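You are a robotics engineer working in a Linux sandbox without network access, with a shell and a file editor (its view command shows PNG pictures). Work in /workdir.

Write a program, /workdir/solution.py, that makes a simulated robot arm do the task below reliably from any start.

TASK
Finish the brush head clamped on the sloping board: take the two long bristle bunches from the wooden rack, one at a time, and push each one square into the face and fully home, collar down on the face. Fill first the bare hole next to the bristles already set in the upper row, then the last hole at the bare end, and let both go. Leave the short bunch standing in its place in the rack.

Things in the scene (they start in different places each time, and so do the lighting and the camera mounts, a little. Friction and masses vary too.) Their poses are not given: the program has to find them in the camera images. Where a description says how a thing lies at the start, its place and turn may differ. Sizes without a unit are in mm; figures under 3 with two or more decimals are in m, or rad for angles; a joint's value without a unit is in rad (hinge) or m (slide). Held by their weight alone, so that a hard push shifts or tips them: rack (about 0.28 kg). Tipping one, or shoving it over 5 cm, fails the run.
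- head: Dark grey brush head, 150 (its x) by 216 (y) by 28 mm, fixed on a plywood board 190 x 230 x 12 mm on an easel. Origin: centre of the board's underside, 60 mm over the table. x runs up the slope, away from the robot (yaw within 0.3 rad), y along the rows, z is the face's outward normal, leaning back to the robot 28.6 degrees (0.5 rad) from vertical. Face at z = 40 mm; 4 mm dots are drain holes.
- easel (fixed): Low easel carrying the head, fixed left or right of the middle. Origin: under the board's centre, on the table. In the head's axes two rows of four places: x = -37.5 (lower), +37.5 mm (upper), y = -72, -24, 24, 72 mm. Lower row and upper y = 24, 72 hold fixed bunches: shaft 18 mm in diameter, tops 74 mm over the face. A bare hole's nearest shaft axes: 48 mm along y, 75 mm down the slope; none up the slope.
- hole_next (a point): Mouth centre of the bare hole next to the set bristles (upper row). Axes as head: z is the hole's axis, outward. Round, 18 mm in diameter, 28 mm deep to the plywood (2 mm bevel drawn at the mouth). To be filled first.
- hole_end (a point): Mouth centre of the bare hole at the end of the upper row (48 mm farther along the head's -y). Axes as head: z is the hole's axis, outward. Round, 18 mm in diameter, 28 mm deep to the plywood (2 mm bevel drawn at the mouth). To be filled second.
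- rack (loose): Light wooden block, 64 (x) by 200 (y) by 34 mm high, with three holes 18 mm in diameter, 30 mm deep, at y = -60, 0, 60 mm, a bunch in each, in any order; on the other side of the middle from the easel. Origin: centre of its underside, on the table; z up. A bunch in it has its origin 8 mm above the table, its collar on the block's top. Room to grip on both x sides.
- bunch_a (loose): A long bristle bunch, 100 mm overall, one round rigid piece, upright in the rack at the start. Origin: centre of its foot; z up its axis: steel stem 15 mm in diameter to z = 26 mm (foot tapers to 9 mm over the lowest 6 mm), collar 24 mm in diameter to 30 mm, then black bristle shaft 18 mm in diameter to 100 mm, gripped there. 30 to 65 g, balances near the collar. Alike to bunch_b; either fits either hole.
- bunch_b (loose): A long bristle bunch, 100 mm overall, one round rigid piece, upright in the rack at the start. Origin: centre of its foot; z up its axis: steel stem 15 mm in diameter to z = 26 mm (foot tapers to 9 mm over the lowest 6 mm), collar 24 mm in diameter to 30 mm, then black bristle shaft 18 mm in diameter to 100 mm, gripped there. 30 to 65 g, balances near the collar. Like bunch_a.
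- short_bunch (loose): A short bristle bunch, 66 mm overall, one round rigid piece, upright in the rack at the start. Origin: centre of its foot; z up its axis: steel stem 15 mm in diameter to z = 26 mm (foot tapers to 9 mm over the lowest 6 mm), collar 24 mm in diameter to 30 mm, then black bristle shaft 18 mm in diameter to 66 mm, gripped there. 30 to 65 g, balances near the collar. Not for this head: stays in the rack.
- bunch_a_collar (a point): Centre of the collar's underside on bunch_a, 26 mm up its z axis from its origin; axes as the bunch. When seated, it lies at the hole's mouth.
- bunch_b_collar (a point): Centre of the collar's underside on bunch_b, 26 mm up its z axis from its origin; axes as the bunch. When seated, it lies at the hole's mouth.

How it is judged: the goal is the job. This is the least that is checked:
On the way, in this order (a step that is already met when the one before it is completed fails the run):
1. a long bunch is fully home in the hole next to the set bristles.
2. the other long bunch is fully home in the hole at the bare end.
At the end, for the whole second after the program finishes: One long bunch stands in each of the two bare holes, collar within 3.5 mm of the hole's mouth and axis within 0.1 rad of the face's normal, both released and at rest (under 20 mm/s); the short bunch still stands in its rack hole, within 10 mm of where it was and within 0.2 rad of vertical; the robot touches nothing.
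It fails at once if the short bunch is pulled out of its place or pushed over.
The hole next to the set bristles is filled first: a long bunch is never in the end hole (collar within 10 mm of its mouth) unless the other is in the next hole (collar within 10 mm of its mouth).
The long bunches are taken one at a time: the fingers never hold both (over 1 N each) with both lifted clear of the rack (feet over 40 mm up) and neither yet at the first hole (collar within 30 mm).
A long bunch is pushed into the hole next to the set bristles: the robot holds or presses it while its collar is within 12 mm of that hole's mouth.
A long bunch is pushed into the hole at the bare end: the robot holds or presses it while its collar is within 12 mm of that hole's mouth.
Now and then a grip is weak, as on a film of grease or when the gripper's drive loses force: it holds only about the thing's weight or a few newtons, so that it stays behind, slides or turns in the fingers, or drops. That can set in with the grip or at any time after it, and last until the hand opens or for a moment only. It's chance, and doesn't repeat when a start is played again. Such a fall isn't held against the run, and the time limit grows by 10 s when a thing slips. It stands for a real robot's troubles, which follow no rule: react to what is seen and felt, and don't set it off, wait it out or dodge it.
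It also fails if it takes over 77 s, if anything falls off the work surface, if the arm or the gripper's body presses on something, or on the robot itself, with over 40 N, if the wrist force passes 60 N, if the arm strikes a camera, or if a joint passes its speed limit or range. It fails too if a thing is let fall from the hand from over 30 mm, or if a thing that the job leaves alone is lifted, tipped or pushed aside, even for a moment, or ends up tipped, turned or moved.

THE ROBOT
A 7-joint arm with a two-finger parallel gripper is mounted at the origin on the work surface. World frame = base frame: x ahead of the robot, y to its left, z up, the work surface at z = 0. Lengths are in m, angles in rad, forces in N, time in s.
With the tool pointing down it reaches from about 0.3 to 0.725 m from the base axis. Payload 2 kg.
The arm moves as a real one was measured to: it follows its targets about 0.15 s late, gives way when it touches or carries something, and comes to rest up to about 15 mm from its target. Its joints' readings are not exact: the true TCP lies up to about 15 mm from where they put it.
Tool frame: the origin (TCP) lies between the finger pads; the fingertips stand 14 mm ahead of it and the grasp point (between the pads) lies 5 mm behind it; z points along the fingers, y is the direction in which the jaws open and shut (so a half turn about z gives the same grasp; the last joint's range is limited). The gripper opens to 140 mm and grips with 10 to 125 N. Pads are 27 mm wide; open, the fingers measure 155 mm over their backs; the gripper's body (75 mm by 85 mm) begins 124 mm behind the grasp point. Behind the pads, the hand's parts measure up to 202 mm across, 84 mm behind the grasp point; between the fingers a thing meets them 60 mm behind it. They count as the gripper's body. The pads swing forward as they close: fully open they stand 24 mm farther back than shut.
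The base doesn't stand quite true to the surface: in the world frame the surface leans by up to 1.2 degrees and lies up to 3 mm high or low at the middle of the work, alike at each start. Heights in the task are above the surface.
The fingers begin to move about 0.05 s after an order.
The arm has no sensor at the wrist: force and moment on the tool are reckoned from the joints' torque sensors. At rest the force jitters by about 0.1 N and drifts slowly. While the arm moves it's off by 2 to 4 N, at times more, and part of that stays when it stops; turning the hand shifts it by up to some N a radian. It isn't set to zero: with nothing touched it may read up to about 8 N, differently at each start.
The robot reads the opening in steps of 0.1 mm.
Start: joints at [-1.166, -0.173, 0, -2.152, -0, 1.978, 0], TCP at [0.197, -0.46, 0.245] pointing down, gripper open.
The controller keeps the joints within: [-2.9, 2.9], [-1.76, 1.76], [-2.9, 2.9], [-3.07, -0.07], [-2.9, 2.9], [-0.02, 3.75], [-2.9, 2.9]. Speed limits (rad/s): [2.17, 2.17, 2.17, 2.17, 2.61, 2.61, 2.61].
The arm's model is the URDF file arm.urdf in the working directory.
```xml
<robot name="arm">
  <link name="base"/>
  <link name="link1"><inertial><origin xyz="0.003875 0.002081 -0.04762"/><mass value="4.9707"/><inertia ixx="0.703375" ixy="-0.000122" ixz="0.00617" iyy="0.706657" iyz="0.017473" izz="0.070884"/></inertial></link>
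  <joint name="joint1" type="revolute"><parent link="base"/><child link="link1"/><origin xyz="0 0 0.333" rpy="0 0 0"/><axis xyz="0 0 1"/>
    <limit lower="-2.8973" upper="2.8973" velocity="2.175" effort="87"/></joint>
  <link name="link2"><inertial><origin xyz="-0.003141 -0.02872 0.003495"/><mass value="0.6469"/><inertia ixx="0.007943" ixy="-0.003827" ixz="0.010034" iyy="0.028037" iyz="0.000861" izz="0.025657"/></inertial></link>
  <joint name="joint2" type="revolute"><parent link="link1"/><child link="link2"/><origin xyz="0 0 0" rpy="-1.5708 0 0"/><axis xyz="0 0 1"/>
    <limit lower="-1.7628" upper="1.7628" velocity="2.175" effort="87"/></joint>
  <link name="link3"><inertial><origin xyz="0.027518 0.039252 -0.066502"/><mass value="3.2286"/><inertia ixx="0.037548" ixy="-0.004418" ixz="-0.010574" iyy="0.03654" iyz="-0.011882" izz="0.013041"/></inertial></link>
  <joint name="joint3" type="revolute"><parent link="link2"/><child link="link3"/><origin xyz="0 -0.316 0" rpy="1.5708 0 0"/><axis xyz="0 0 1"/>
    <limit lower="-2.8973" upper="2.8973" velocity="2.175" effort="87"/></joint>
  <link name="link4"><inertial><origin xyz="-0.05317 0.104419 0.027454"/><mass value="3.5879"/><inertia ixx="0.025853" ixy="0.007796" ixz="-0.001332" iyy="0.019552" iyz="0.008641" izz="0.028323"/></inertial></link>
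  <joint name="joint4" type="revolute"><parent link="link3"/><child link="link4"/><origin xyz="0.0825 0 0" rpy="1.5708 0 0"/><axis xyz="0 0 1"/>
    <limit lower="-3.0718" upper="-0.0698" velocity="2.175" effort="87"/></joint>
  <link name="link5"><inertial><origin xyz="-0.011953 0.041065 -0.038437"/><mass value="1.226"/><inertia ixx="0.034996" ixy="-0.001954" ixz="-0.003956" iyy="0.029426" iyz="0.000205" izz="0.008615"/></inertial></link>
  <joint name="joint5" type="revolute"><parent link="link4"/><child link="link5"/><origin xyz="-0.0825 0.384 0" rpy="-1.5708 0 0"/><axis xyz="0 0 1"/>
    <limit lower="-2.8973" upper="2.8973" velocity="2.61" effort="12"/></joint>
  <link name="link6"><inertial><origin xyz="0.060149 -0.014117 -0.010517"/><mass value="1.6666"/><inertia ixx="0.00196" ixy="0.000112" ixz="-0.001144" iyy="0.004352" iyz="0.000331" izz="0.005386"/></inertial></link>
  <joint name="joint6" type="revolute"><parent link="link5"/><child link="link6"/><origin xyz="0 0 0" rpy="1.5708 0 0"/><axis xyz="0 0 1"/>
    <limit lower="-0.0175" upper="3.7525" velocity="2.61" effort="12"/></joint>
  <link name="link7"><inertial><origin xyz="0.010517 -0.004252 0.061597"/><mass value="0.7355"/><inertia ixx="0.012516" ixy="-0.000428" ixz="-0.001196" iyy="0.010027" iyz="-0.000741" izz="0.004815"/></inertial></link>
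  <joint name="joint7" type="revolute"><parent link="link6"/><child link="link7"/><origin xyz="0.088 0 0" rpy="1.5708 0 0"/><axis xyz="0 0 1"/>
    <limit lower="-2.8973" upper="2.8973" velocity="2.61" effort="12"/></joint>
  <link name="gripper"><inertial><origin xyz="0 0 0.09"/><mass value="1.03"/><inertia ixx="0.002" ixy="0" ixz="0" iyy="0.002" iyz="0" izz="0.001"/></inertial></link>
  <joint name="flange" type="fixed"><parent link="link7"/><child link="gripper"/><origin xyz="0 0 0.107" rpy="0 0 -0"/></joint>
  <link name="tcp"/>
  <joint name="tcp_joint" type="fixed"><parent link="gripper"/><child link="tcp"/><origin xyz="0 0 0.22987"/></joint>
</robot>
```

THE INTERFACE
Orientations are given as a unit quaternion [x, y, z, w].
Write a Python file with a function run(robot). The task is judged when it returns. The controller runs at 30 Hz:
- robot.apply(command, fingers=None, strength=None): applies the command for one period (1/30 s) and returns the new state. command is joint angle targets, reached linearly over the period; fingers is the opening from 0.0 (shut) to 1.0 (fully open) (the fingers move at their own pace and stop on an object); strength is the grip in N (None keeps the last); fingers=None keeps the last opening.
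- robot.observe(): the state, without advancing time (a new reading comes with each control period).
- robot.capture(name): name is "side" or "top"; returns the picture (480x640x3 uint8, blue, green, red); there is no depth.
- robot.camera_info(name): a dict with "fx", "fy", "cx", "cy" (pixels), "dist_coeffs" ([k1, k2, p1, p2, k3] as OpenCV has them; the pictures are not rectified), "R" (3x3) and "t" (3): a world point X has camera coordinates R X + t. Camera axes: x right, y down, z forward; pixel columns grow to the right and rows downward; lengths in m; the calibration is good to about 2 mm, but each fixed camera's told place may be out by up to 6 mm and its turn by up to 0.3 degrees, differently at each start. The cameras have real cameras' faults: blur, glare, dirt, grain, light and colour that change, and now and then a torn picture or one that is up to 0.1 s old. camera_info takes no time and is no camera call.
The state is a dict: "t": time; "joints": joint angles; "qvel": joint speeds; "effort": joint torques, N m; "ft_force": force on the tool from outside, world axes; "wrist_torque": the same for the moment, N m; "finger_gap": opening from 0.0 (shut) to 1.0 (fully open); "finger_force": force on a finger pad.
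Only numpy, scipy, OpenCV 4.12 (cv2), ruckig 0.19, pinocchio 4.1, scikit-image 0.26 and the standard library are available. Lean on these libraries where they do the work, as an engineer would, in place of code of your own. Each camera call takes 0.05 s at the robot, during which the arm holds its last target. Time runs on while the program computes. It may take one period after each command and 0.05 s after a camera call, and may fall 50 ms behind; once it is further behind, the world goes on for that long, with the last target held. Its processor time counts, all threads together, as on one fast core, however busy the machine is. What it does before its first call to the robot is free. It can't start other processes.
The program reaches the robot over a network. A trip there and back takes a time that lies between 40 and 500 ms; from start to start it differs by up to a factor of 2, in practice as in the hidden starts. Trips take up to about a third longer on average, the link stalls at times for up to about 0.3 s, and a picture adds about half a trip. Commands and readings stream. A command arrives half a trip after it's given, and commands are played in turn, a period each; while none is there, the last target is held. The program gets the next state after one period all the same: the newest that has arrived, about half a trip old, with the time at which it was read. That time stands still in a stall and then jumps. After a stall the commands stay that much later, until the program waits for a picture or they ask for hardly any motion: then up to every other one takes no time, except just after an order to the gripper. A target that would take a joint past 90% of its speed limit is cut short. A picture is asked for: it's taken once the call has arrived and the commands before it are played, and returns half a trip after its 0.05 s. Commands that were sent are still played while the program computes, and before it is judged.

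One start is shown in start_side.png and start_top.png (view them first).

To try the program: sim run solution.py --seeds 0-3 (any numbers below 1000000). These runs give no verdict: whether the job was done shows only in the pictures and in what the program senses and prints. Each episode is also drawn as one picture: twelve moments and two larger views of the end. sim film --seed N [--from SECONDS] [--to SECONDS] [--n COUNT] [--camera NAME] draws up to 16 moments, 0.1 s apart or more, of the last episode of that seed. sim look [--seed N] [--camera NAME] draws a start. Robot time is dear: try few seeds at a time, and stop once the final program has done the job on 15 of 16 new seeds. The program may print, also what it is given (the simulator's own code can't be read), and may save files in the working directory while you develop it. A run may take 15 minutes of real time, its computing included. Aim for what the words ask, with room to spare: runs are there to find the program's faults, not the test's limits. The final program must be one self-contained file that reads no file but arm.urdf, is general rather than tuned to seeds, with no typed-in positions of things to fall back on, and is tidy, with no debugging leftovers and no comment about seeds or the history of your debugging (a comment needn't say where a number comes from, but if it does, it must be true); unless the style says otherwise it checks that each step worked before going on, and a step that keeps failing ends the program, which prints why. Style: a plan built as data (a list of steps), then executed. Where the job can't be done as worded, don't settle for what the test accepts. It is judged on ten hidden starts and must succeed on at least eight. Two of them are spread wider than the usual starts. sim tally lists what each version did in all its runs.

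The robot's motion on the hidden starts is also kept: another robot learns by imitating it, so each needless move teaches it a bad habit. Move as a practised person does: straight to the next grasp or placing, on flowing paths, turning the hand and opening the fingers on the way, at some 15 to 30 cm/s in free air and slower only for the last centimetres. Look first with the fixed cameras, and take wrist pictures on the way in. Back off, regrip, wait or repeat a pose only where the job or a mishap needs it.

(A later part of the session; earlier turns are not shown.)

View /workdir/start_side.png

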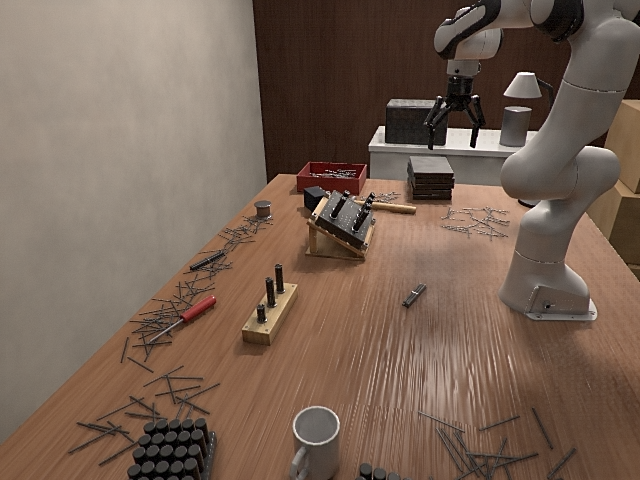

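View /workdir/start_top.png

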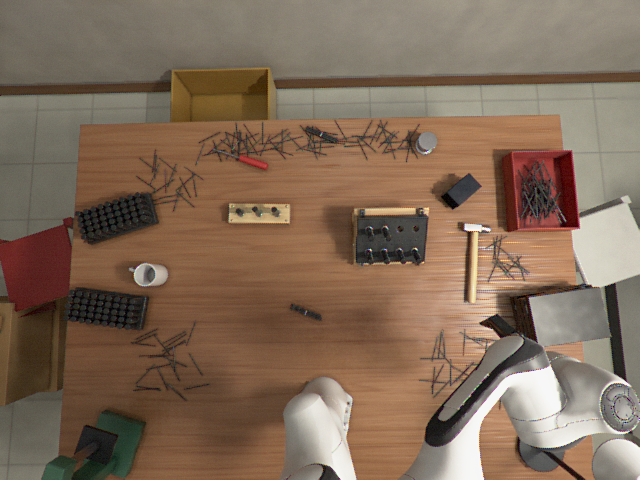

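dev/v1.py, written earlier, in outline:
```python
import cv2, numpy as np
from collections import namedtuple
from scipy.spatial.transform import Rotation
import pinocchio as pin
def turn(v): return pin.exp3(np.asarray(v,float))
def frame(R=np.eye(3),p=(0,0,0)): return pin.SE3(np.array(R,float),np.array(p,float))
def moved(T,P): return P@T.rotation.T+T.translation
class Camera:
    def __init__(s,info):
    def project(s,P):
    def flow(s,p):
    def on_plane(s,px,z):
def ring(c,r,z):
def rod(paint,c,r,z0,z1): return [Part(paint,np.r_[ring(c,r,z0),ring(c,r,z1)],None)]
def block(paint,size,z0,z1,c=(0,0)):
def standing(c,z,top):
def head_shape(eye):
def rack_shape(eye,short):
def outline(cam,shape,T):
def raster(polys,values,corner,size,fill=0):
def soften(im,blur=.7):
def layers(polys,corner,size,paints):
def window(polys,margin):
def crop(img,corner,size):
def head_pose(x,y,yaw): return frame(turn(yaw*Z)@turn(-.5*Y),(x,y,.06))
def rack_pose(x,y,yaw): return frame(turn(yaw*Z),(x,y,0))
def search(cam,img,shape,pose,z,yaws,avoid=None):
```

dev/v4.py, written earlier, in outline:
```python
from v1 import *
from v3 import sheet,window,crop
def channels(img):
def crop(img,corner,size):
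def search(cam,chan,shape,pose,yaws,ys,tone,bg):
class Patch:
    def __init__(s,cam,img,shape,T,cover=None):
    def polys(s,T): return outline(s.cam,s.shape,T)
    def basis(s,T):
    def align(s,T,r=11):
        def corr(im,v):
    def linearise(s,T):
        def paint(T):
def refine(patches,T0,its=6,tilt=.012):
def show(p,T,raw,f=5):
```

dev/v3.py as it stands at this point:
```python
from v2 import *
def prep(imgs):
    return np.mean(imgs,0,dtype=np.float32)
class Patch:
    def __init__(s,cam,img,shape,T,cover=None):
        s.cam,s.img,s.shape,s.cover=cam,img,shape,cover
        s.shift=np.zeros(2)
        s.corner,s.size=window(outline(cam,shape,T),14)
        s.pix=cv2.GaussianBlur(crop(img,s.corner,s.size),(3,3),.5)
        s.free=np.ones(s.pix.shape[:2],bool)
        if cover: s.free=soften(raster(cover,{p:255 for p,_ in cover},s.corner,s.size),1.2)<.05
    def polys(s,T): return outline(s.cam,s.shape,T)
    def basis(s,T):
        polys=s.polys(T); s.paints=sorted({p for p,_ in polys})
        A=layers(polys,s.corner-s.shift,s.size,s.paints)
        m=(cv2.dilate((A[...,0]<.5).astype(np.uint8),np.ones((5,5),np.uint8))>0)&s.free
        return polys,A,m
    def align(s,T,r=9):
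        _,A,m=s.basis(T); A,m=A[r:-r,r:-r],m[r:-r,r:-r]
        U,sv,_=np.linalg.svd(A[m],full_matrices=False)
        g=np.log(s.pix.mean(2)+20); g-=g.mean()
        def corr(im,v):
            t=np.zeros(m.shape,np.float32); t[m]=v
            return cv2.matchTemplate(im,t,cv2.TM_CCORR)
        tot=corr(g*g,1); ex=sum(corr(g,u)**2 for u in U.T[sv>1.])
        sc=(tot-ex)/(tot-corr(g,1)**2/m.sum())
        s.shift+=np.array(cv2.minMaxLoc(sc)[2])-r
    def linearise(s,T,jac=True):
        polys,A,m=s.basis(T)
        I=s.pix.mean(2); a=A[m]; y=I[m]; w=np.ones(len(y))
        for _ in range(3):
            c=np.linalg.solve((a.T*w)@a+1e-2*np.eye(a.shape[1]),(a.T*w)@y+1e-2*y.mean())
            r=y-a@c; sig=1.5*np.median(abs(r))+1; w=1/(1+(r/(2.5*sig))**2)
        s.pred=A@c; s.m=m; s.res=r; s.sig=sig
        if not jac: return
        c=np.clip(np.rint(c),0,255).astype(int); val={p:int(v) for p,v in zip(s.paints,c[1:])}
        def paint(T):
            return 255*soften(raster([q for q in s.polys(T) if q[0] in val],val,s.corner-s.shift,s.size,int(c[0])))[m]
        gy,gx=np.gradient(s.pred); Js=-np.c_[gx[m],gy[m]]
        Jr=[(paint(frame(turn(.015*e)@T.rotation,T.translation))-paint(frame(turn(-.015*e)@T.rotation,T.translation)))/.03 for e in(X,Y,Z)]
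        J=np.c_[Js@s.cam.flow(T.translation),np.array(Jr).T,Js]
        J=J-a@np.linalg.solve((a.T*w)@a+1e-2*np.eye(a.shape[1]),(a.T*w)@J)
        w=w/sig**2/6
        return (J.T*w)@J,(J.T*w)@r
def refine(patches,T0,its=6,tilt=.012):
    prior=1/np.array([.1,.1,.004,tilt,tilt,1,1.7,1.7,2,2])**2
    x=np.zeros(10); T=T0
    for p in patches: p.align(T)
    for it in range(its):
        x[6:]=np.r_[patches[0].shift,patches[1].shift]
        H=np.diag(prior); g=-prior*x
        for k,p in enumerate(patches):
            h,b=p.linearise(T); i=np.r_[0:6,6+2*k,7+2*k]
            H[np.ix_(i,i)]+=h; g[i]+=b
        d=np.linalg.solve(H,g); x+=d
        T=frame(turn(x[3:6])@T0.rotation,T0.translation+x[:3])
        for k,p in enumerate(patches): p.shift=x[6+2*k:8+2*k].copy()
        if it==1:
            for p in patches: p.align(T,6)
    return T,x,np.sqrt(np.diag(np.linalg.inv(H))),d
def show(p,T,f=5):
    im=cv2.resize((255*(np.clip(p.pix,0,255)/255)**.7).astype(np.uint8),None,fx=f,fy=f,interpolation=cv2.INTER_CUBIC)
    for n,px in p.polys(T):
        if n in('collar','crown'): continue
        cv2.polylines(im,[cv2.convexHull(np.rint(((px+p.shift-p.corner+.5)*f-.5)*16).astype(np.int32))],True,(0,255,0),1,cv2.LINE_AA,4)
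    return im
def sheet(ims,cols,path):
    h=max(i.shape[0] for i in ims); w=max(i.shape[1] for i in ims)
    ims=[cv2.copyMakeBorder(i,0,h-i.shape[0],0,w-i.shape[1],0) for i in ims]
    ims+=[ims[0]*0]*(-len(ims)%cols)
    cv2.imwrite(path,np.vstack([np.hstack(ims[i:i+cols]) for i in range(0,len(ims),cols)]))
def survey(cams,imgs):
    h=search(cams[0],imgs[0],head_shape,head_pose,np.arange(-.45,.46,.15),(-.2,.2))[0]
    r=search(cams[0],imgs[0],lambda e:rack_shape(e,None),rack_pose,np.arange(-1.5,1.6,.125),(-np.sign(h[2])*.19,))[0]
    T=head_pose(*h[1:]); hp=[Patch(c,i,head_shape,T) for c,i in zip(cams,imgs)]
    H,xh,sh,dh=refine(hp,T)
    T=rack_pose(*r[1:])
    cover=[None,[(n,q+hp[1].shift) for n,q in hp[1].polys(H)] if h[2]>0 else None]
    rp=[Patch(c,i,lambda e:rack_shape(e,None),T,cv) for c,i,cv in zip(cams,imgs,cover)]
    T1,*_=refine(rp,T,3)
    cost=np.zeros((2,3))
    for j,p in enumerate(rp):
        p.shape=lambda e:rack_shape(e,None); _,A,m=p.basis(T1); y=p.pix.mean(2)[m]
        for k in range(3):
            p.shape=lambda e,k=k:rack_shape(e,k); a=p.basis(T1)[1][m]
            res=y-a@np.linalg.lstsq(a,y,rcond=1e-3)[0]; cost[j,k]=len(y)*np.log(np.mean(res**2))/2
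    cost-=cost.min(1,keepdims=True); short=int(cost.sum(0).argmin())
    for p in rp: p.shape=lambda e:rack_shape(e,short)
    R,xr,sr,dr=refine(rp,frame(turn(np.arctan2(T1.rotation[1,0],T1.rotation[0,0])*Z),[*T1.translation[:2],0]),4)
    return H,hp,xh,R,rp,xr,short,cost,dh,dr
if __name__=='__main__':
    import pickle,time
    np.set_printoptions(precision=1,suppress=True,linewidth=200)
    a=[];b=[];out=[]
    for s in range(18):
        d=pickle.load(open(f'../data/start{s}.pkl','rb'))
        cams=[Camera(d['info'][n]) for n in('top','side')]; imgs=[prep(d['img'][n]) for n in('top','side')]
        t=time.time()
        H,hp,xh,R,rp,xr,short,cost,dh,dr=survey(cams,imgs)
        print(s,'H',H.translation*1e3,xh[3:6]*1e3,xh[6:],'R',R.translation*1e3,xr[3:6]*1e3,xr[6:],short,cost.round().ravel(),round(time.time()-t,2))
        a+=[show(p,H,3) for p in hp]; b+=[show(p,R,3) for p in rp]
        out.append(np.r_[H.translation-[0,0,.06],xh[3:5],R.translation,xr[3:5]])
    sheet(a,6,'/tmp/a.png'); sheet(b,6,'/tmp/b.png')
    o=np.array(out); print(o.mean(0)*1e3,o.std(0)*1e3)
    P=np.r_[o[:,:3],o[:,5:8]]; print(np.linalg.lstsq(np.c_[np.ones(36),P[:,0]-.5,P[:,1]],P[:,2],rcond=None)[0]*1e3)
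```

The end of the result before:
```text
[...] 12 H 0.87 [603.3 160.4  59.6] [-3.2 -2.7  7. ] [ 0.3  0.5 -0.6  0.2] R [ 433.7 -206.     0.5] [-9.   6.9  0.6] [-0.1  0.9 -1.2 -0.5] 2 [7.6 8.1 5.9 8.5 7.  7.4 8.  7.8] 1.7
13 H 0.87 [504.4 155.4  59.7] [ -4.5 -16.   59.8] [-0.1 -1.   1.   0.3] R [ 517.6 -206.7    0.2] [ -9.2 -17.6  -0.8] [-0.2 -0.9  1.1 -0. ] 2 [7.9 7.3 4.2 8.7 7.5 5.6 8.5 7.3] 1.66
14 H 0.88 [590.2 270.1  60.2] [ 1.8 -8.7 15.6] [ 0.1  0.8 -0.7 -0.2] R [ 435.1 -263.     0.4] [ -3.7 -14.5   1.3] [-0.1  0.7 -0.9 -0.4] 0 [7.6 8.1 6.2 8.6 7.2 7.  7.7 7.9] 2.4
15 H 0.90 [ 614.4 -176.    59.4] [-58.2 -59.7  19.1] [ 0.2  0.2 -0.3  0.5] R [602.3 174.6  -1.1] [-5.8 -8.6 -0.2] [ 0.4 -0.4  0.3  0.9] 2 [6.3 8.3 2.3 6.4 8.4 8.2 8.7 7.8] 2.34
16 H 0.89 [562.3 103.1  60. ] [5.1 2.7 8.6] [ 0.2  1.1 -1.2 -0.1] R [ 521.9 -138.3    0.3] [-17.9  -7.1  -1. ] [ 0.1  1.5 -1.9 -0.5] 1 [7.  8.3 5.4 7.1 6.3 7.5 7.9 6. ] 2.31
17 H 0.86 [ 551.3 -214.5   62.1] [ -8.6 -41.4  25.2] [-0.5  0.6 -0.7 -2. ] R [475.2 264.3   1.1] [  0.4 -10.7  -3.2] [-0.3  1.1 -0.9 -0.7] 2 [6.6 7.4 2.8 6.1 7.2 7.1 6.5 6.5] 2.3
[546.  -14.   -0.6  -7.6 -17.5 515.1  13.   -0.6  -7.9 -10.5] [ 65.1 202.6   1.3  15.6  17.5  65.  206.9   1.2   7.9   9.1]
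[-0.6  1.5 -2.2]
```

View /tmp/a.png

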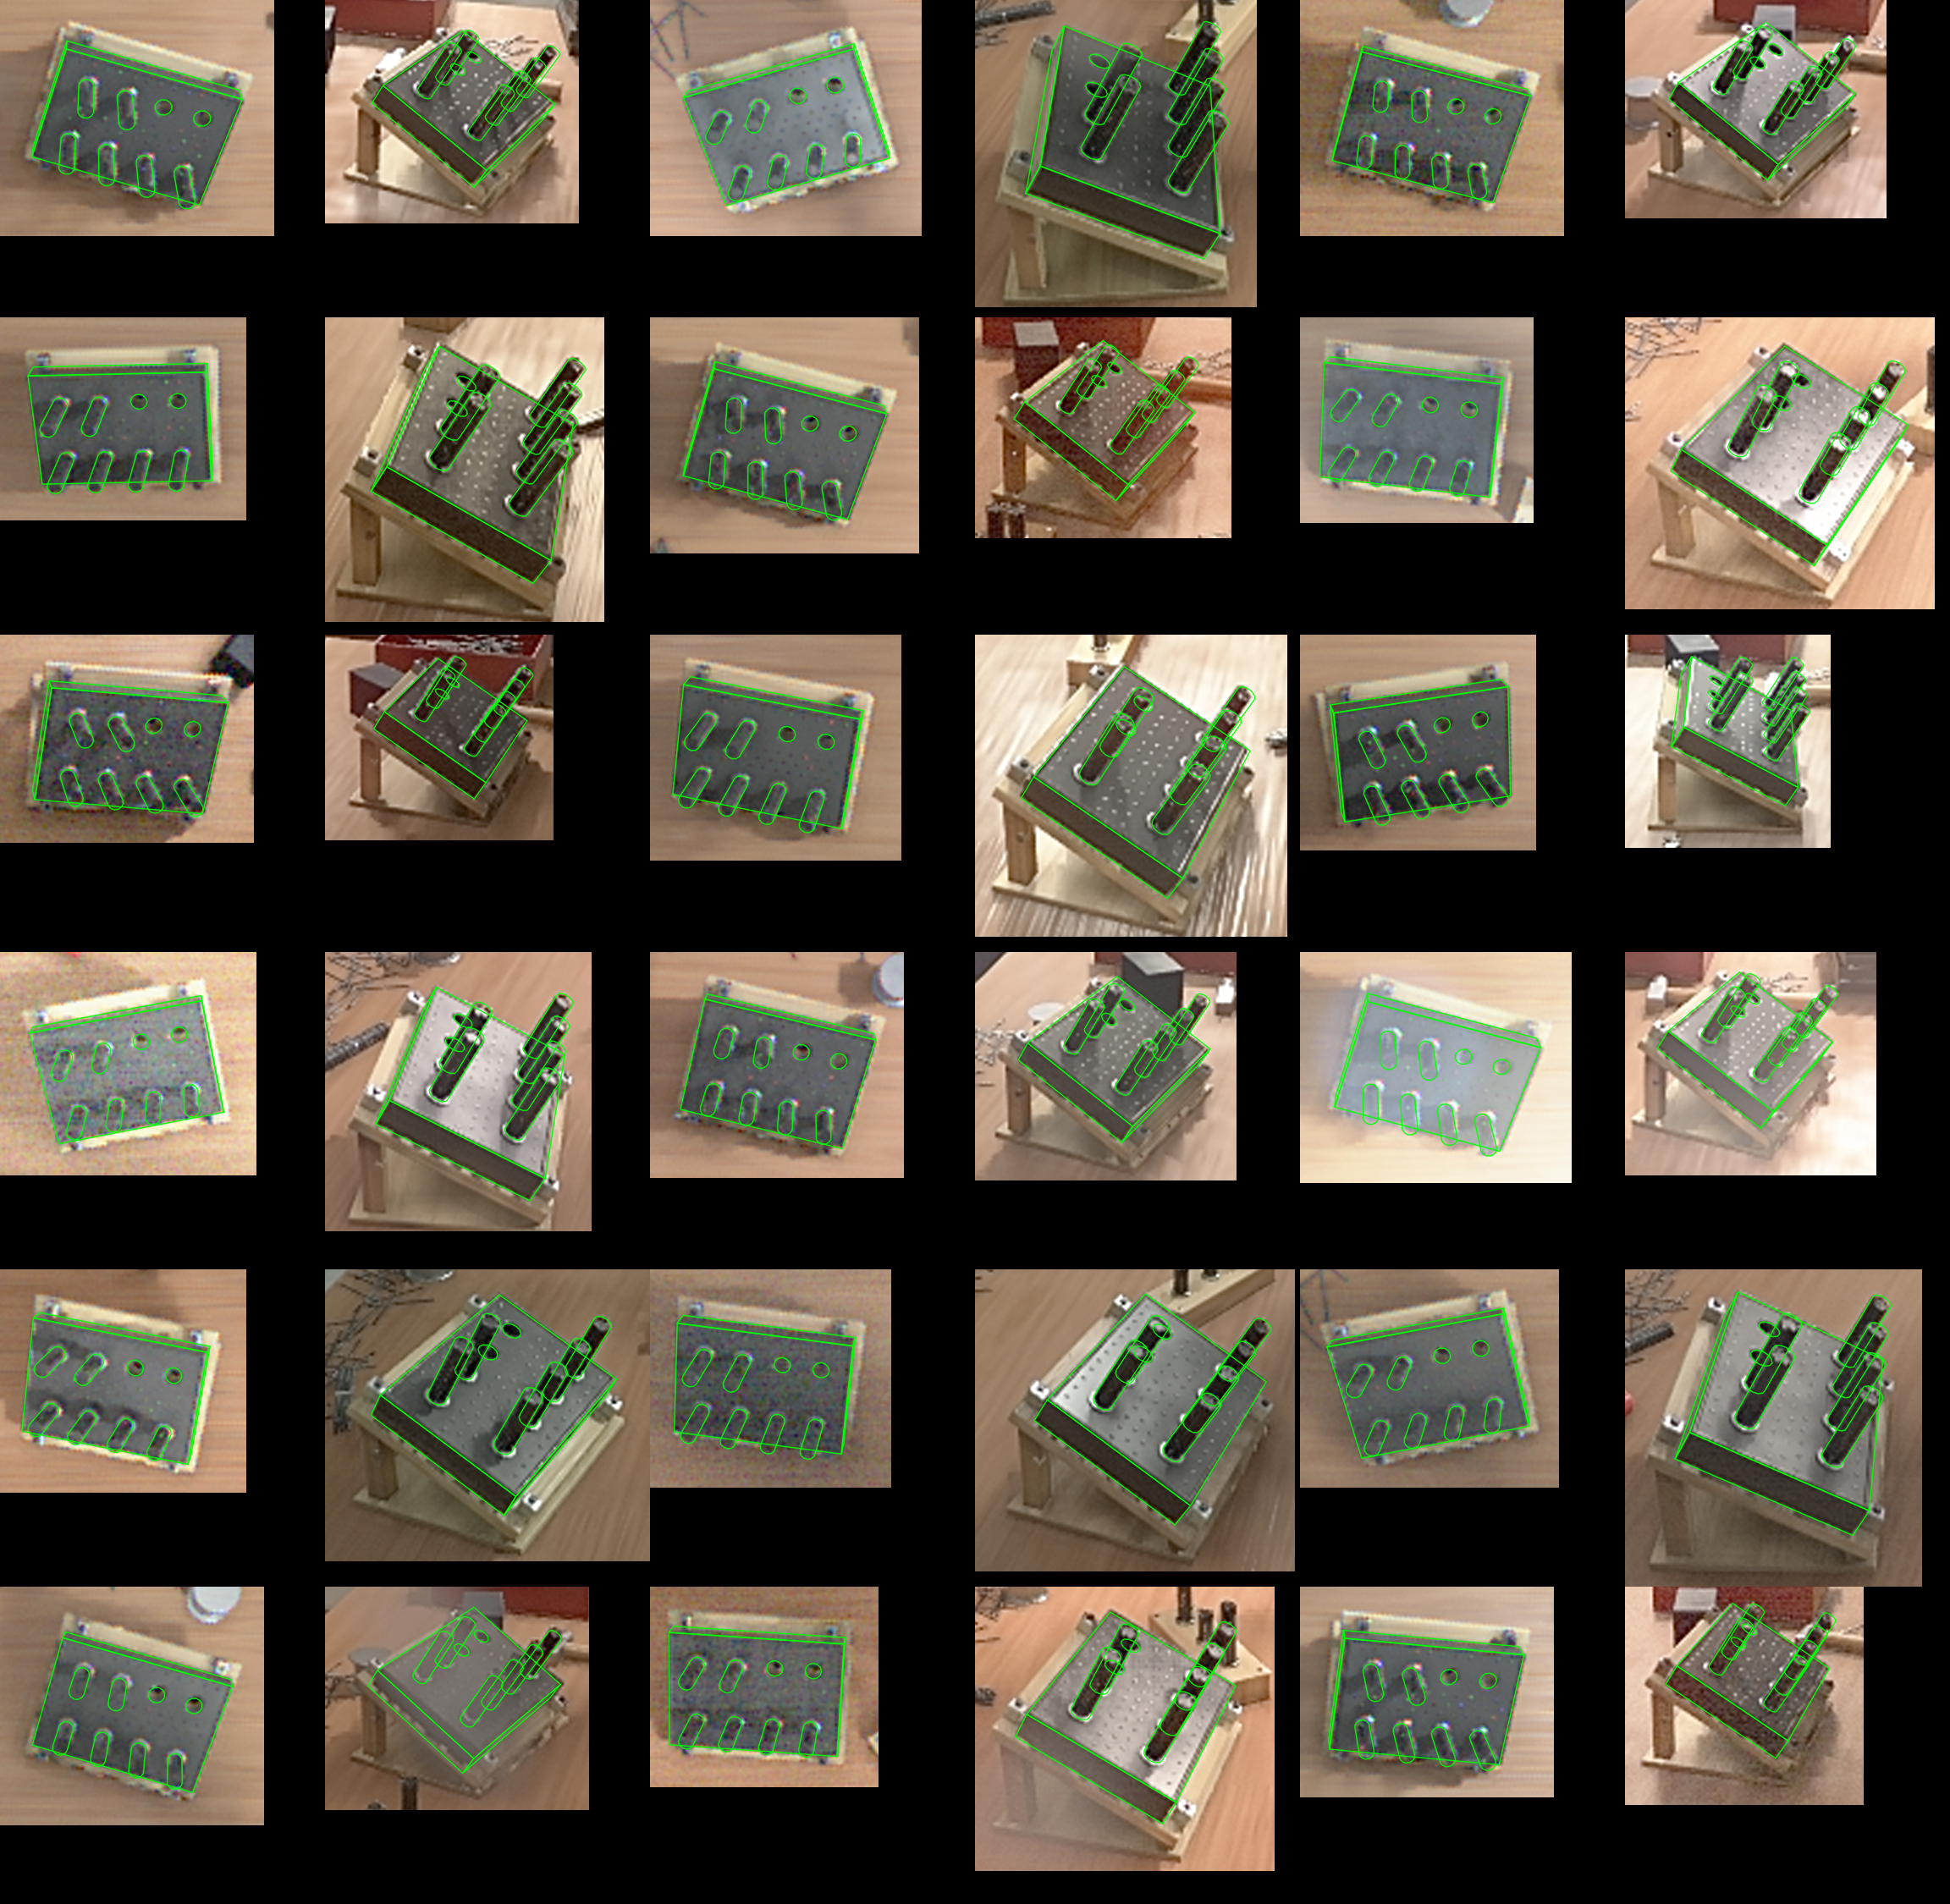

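```bash
cd /workdir; cat > dev/arm0.py <<'E'
import numpy as np, pinocchio as pin
from v1 import *
model=pin.buildModelFromUrdf('/workdir/arm.urdf'); data=model.createData(); TCP=model.getFrameId('tcp')
def fk(q):
    pin.framesForwardKinematics(model,data,np.asarray(q,float)); return data.oMf[TCP].copy()
def jac(q): return pin.computeFrameJacobian(model,data,np.asarray(q,float),TCP,pin.LOCAL_WORLD_ALIGNED)
def ik(T,q,n=4):
    q=q.copy()
    for _ in range(n):
        C=fk(q); e=np.r_[T.translation-C.translation,pin.log3(T.rotation@C.rotation.T)]
        J=np.vstack([jac(q),np.eye(7)[2]]); q+=np.linalg.solve(J.T@J+1e-6*np.eye(7),J.T@np.r_[e,-q[2]])
    return q
DOWN=np.diag([1.,-1,-1])
class Arm:
    def __init__(s,r): s.r=r; s.st=r.observe(); s.q=s.st['joints'].copy(); s.log=[]; s.shots=[]
    def step(s,q,**k):
        s.q=q; s.st=s.r.apply(q,**k); s.log.append((q.copy(),s.st))
    def hold(s,t,**k):
        for _ in range(int(t*30)): s.step(s.q,**k)
    def go(s,T,dur,**k):
        A=fk(s.q); w=pin.log3(T.rotation@A.rotation.T); n=int(dur*30)
        for i in range(1,n+1):
            u=i/n; u=u**3*(10-15*u+6*u*u)
            s.step(ik(frame(turn(u*w)@A.rotation,A.translation+u*(T.translation-A.translation)),s.q),**k)
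    def shot(s,tag):
        im=[s.r.capture(n) for n in('top','side')]; s.shots.append((tag,im,s.r.observe(),len(s.log)))
E
cat > probe1.py <<'E'
import sys; sys.path.insert(0,'/workdir/dev')
from v4 import *
from arm0 import *
import pickle
def run(robot):
    info=[robot.camera_info(n) for n in('top','side')]; cams=[Camera(i) for i in info]
    a=Arm(robot); a.shot('start')
    H,hp,xh,R,rp,xr,short,*_=survey(cams,[channels(i) for i in a.shots[0][1]])
    yr=np.arctan2(R.rotation[1,0],R.rotation[0,0]); yh=np.arctan2(H.rotation[1,1],H.rotation[0,1])-np.pi/2
    k=[k for k in range(3) if k!=short][0]
    p=R.act(np.array([0,.06*(k-1),.165]))
    a.go(frame(turn((yr-np.pi/2)*Z)@DOWN,p+[0,0,.1]),2.8,fingers=.4)
    a.go(frame(turn((yr-np.pi/2)*Z)@DOWN,p),1); a.hold(1); a.shot('rack x')
    a.go(frame(turn((yr)*Z)@DOWN,p),1.6); a.hold(.5); a.shot('rack y')
    for d in (.003*X,.003*Y,.003*Z,-.003*X,-.003*Y,-.003*Z):
        T=fk(a.q); T.translation=T.translation+d; a.go(T,.3); a.hold(.4)
    a.go(frame(turn((yr)*Z)@DOWN,p+[0,0,.12]),1,fingers=.13)
    Hh=head_pose(*H.translation[:2],yh); p=Hh.act(np.array([.0375,-.024,.04+.16]))
    a.go(frame(Hh.rotation@DOWN,p),2); a.hold(1); a.shot('head y')
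    a.go(frame(Hh.rotation@turn(-np.pi/2*Z)@DOWN,p),1.6); a.hold(.5); a.shot('head x')
    p=np.array([.36,.55,.33])
    a.go(frame(turn((-np.pi/2+.15)*Z)@turn(0*Y)@DOWN,p),3); a.hold(.5); a.shot('near x shut')
    a.hold(.8,fingers=.4); a.shot('near x open')
    a.go(frame(turn((.15)*Z)@DOWN,p),1.6); a.hold(.5); a.shot('near y open')
    pickle.dump(dict(info=info,log=a.log,shots=a.shots),open(f'data/p1_{int(1000*H.translation[0])}.pkl','wb'))
E
sim run probe1.py --seeds 0-1; ls data/p1*
```

```text
seed 0: ran (28.0 s, 0.8 s of it while the program computed)
  peaks (forces smoothed over 0.04 s; joint_speed as a share of its limit): {'wrist_N': 1.55, 'joint_speed': 0.68}
seed 1: ran (28.57 s, 0.85 s of it while the program computed)
  peaks (forces smoothed over 0.04 s; joint_speed as a share of its limit): {'wrist_N': 1.55, 'joint_speed': 0.68}
seed 0 drawn, picture: /workdir/pics/film_20_0.png
seed 1 drawn, picture: /workdir/pics/film_20_1.png
2 run
data/p1_440.pkl
data/p1_572.pkl
```

```bash
cd /workdir/dev; cat > an1.py <<'E'
from v4 import *; from arm0 import *; import pickle
rows=[]
for f in('440','572'):
    d=pickle.load(open(f'../data/p1_{f}.pkl','rb')); cams=[Camera(i) for i in d['info']]
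    for c in (0,1):
      for tag,im,st,n in d['shots'][:5]:
        T=fk(st['joints']); px=cams[c].project(T.translation); cr=np.rint(px).astype(int)-[45,55 if c else 45]
        z=cv2.resize((255*(crop(im[c],cr,(90,90))/255)**.6).astype(np.uint8),None,fx=4,fy=4,interpolation=cv2.INTER_CUBIC)
        cv2.circle(z,tuple(np.rint((px-cr+.5)*4).astype(int)),3,(0,255,0),-1); cv2.putText(z,tag,(5,15),0,.5,(255,255,0)); rows.append(z)
sheet(rows,5,'/tmp/a.png')
try:
    import matplotlib; print('mpl')
except Exception as e: print(e)
E
python3 an1.py
```

View /tmp/a.png

View /workdir/pics/film_20_0.png

```text
Traceback (most recent call last):
  File "/workdir/dev/an1.py", line 8, in <module>
    z=cv2.resize((255*(crop(im[c],cr,(90,90))/255)**.6).astype(np.uint8),None,fx=4,fy=4,interpolation=cv2.INTER_CUBIC)
                       ~~~~^^^^^^^^^^^^^^^^^^
  File "/workdir/dev/v1.py", line 67, in crop
    return cv2.getRectSubPix(img,tuple(int(v) for v in size),tuple(float(v) for v in corner+(size-1)/2),patchType=cv2.CV_32F)
                                                                                             ~~~~^~
TypeError: unsupported operand type(s) for -: 'tuple' and 'int'
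```

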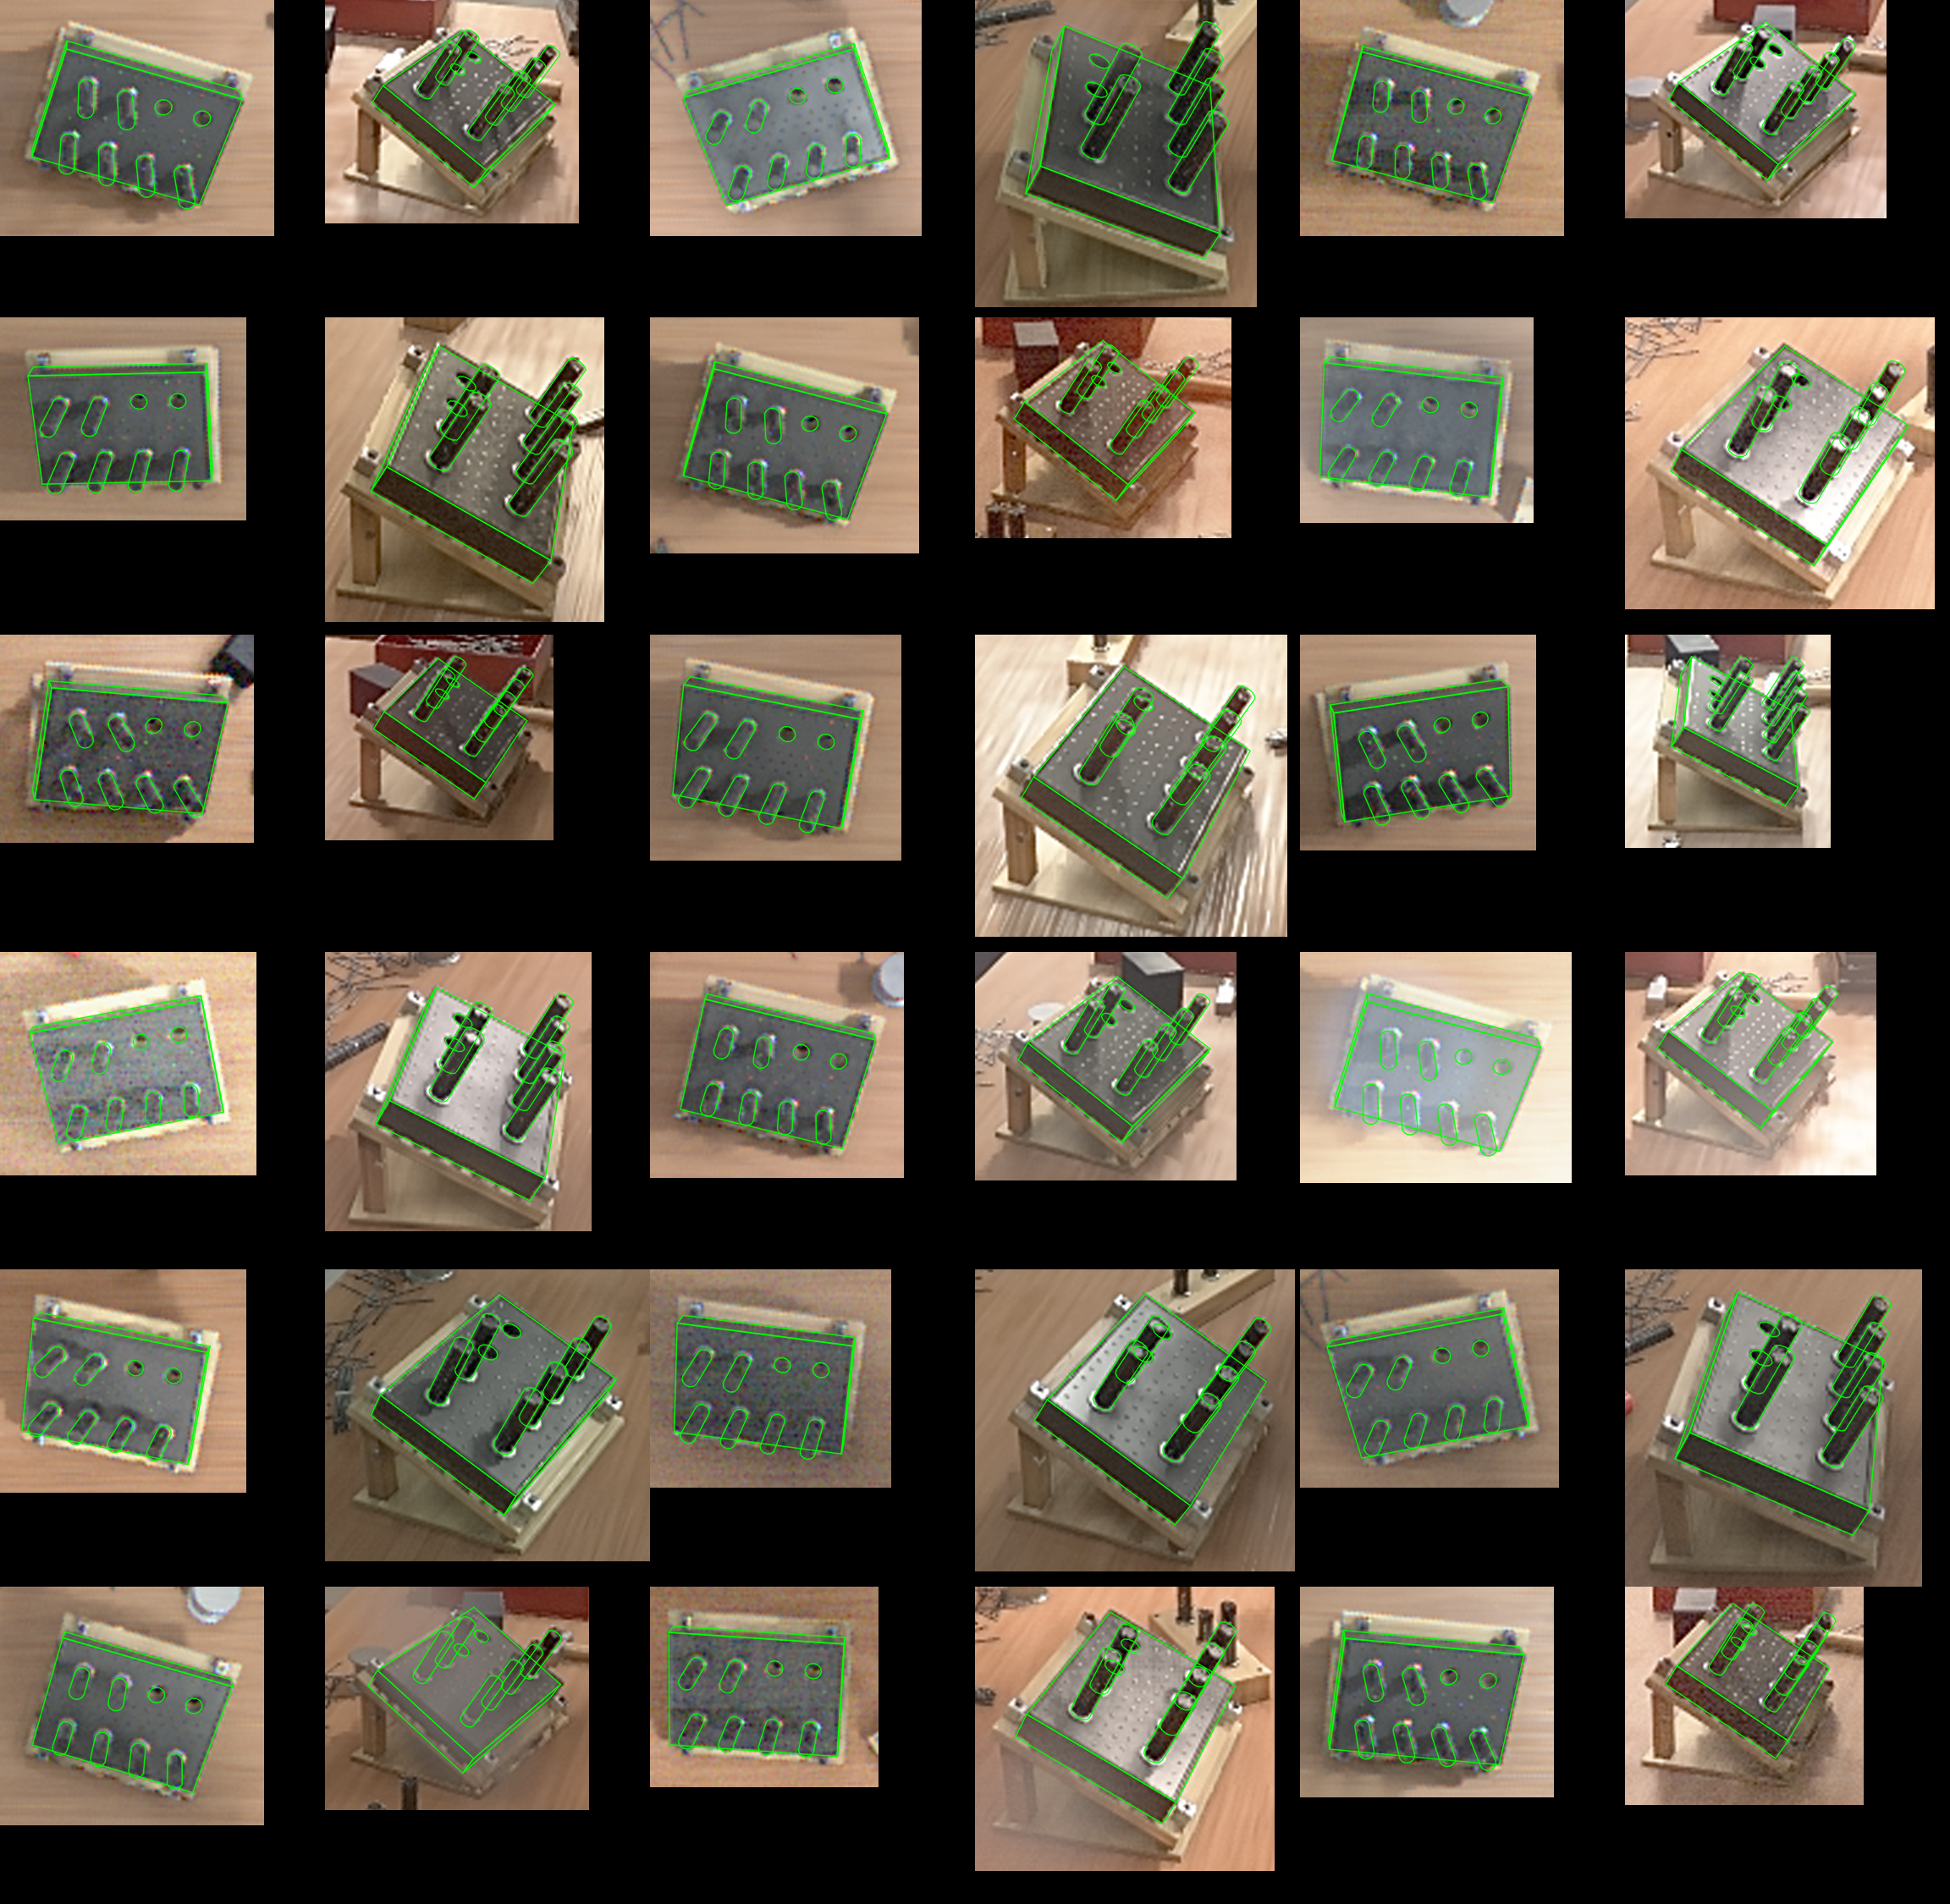

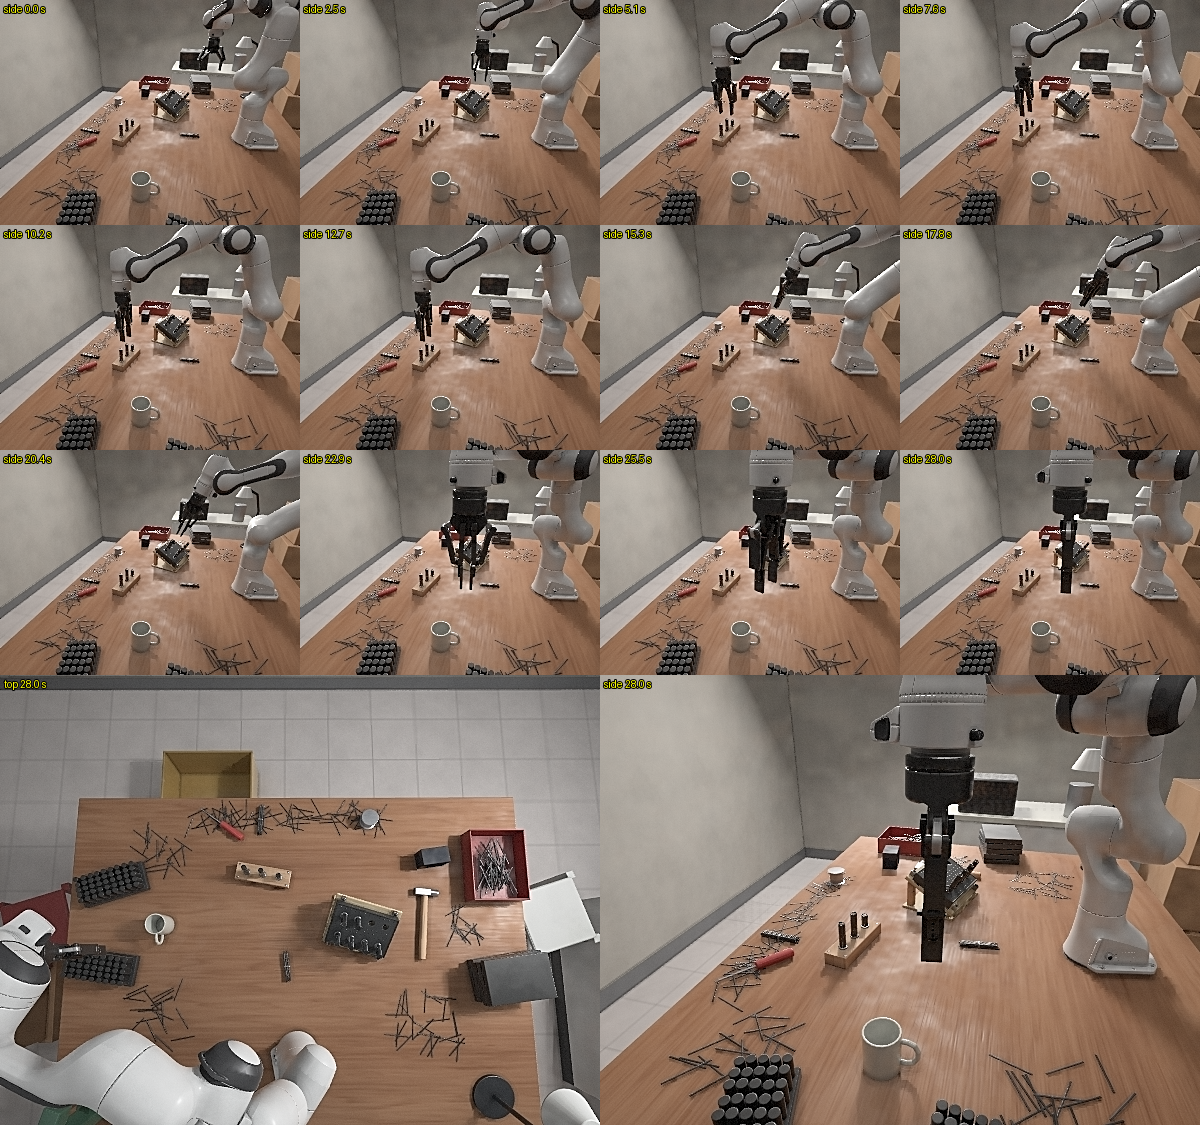

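```bash
cd /workdir/dev; sed -i 's/^from v4 import \*; from arm0 import \*/from arm0 import *; from v4 import */' an1.py; python3 an1.py
```

View /tmp/a.png

```text
No module named 'matplotlib'
```

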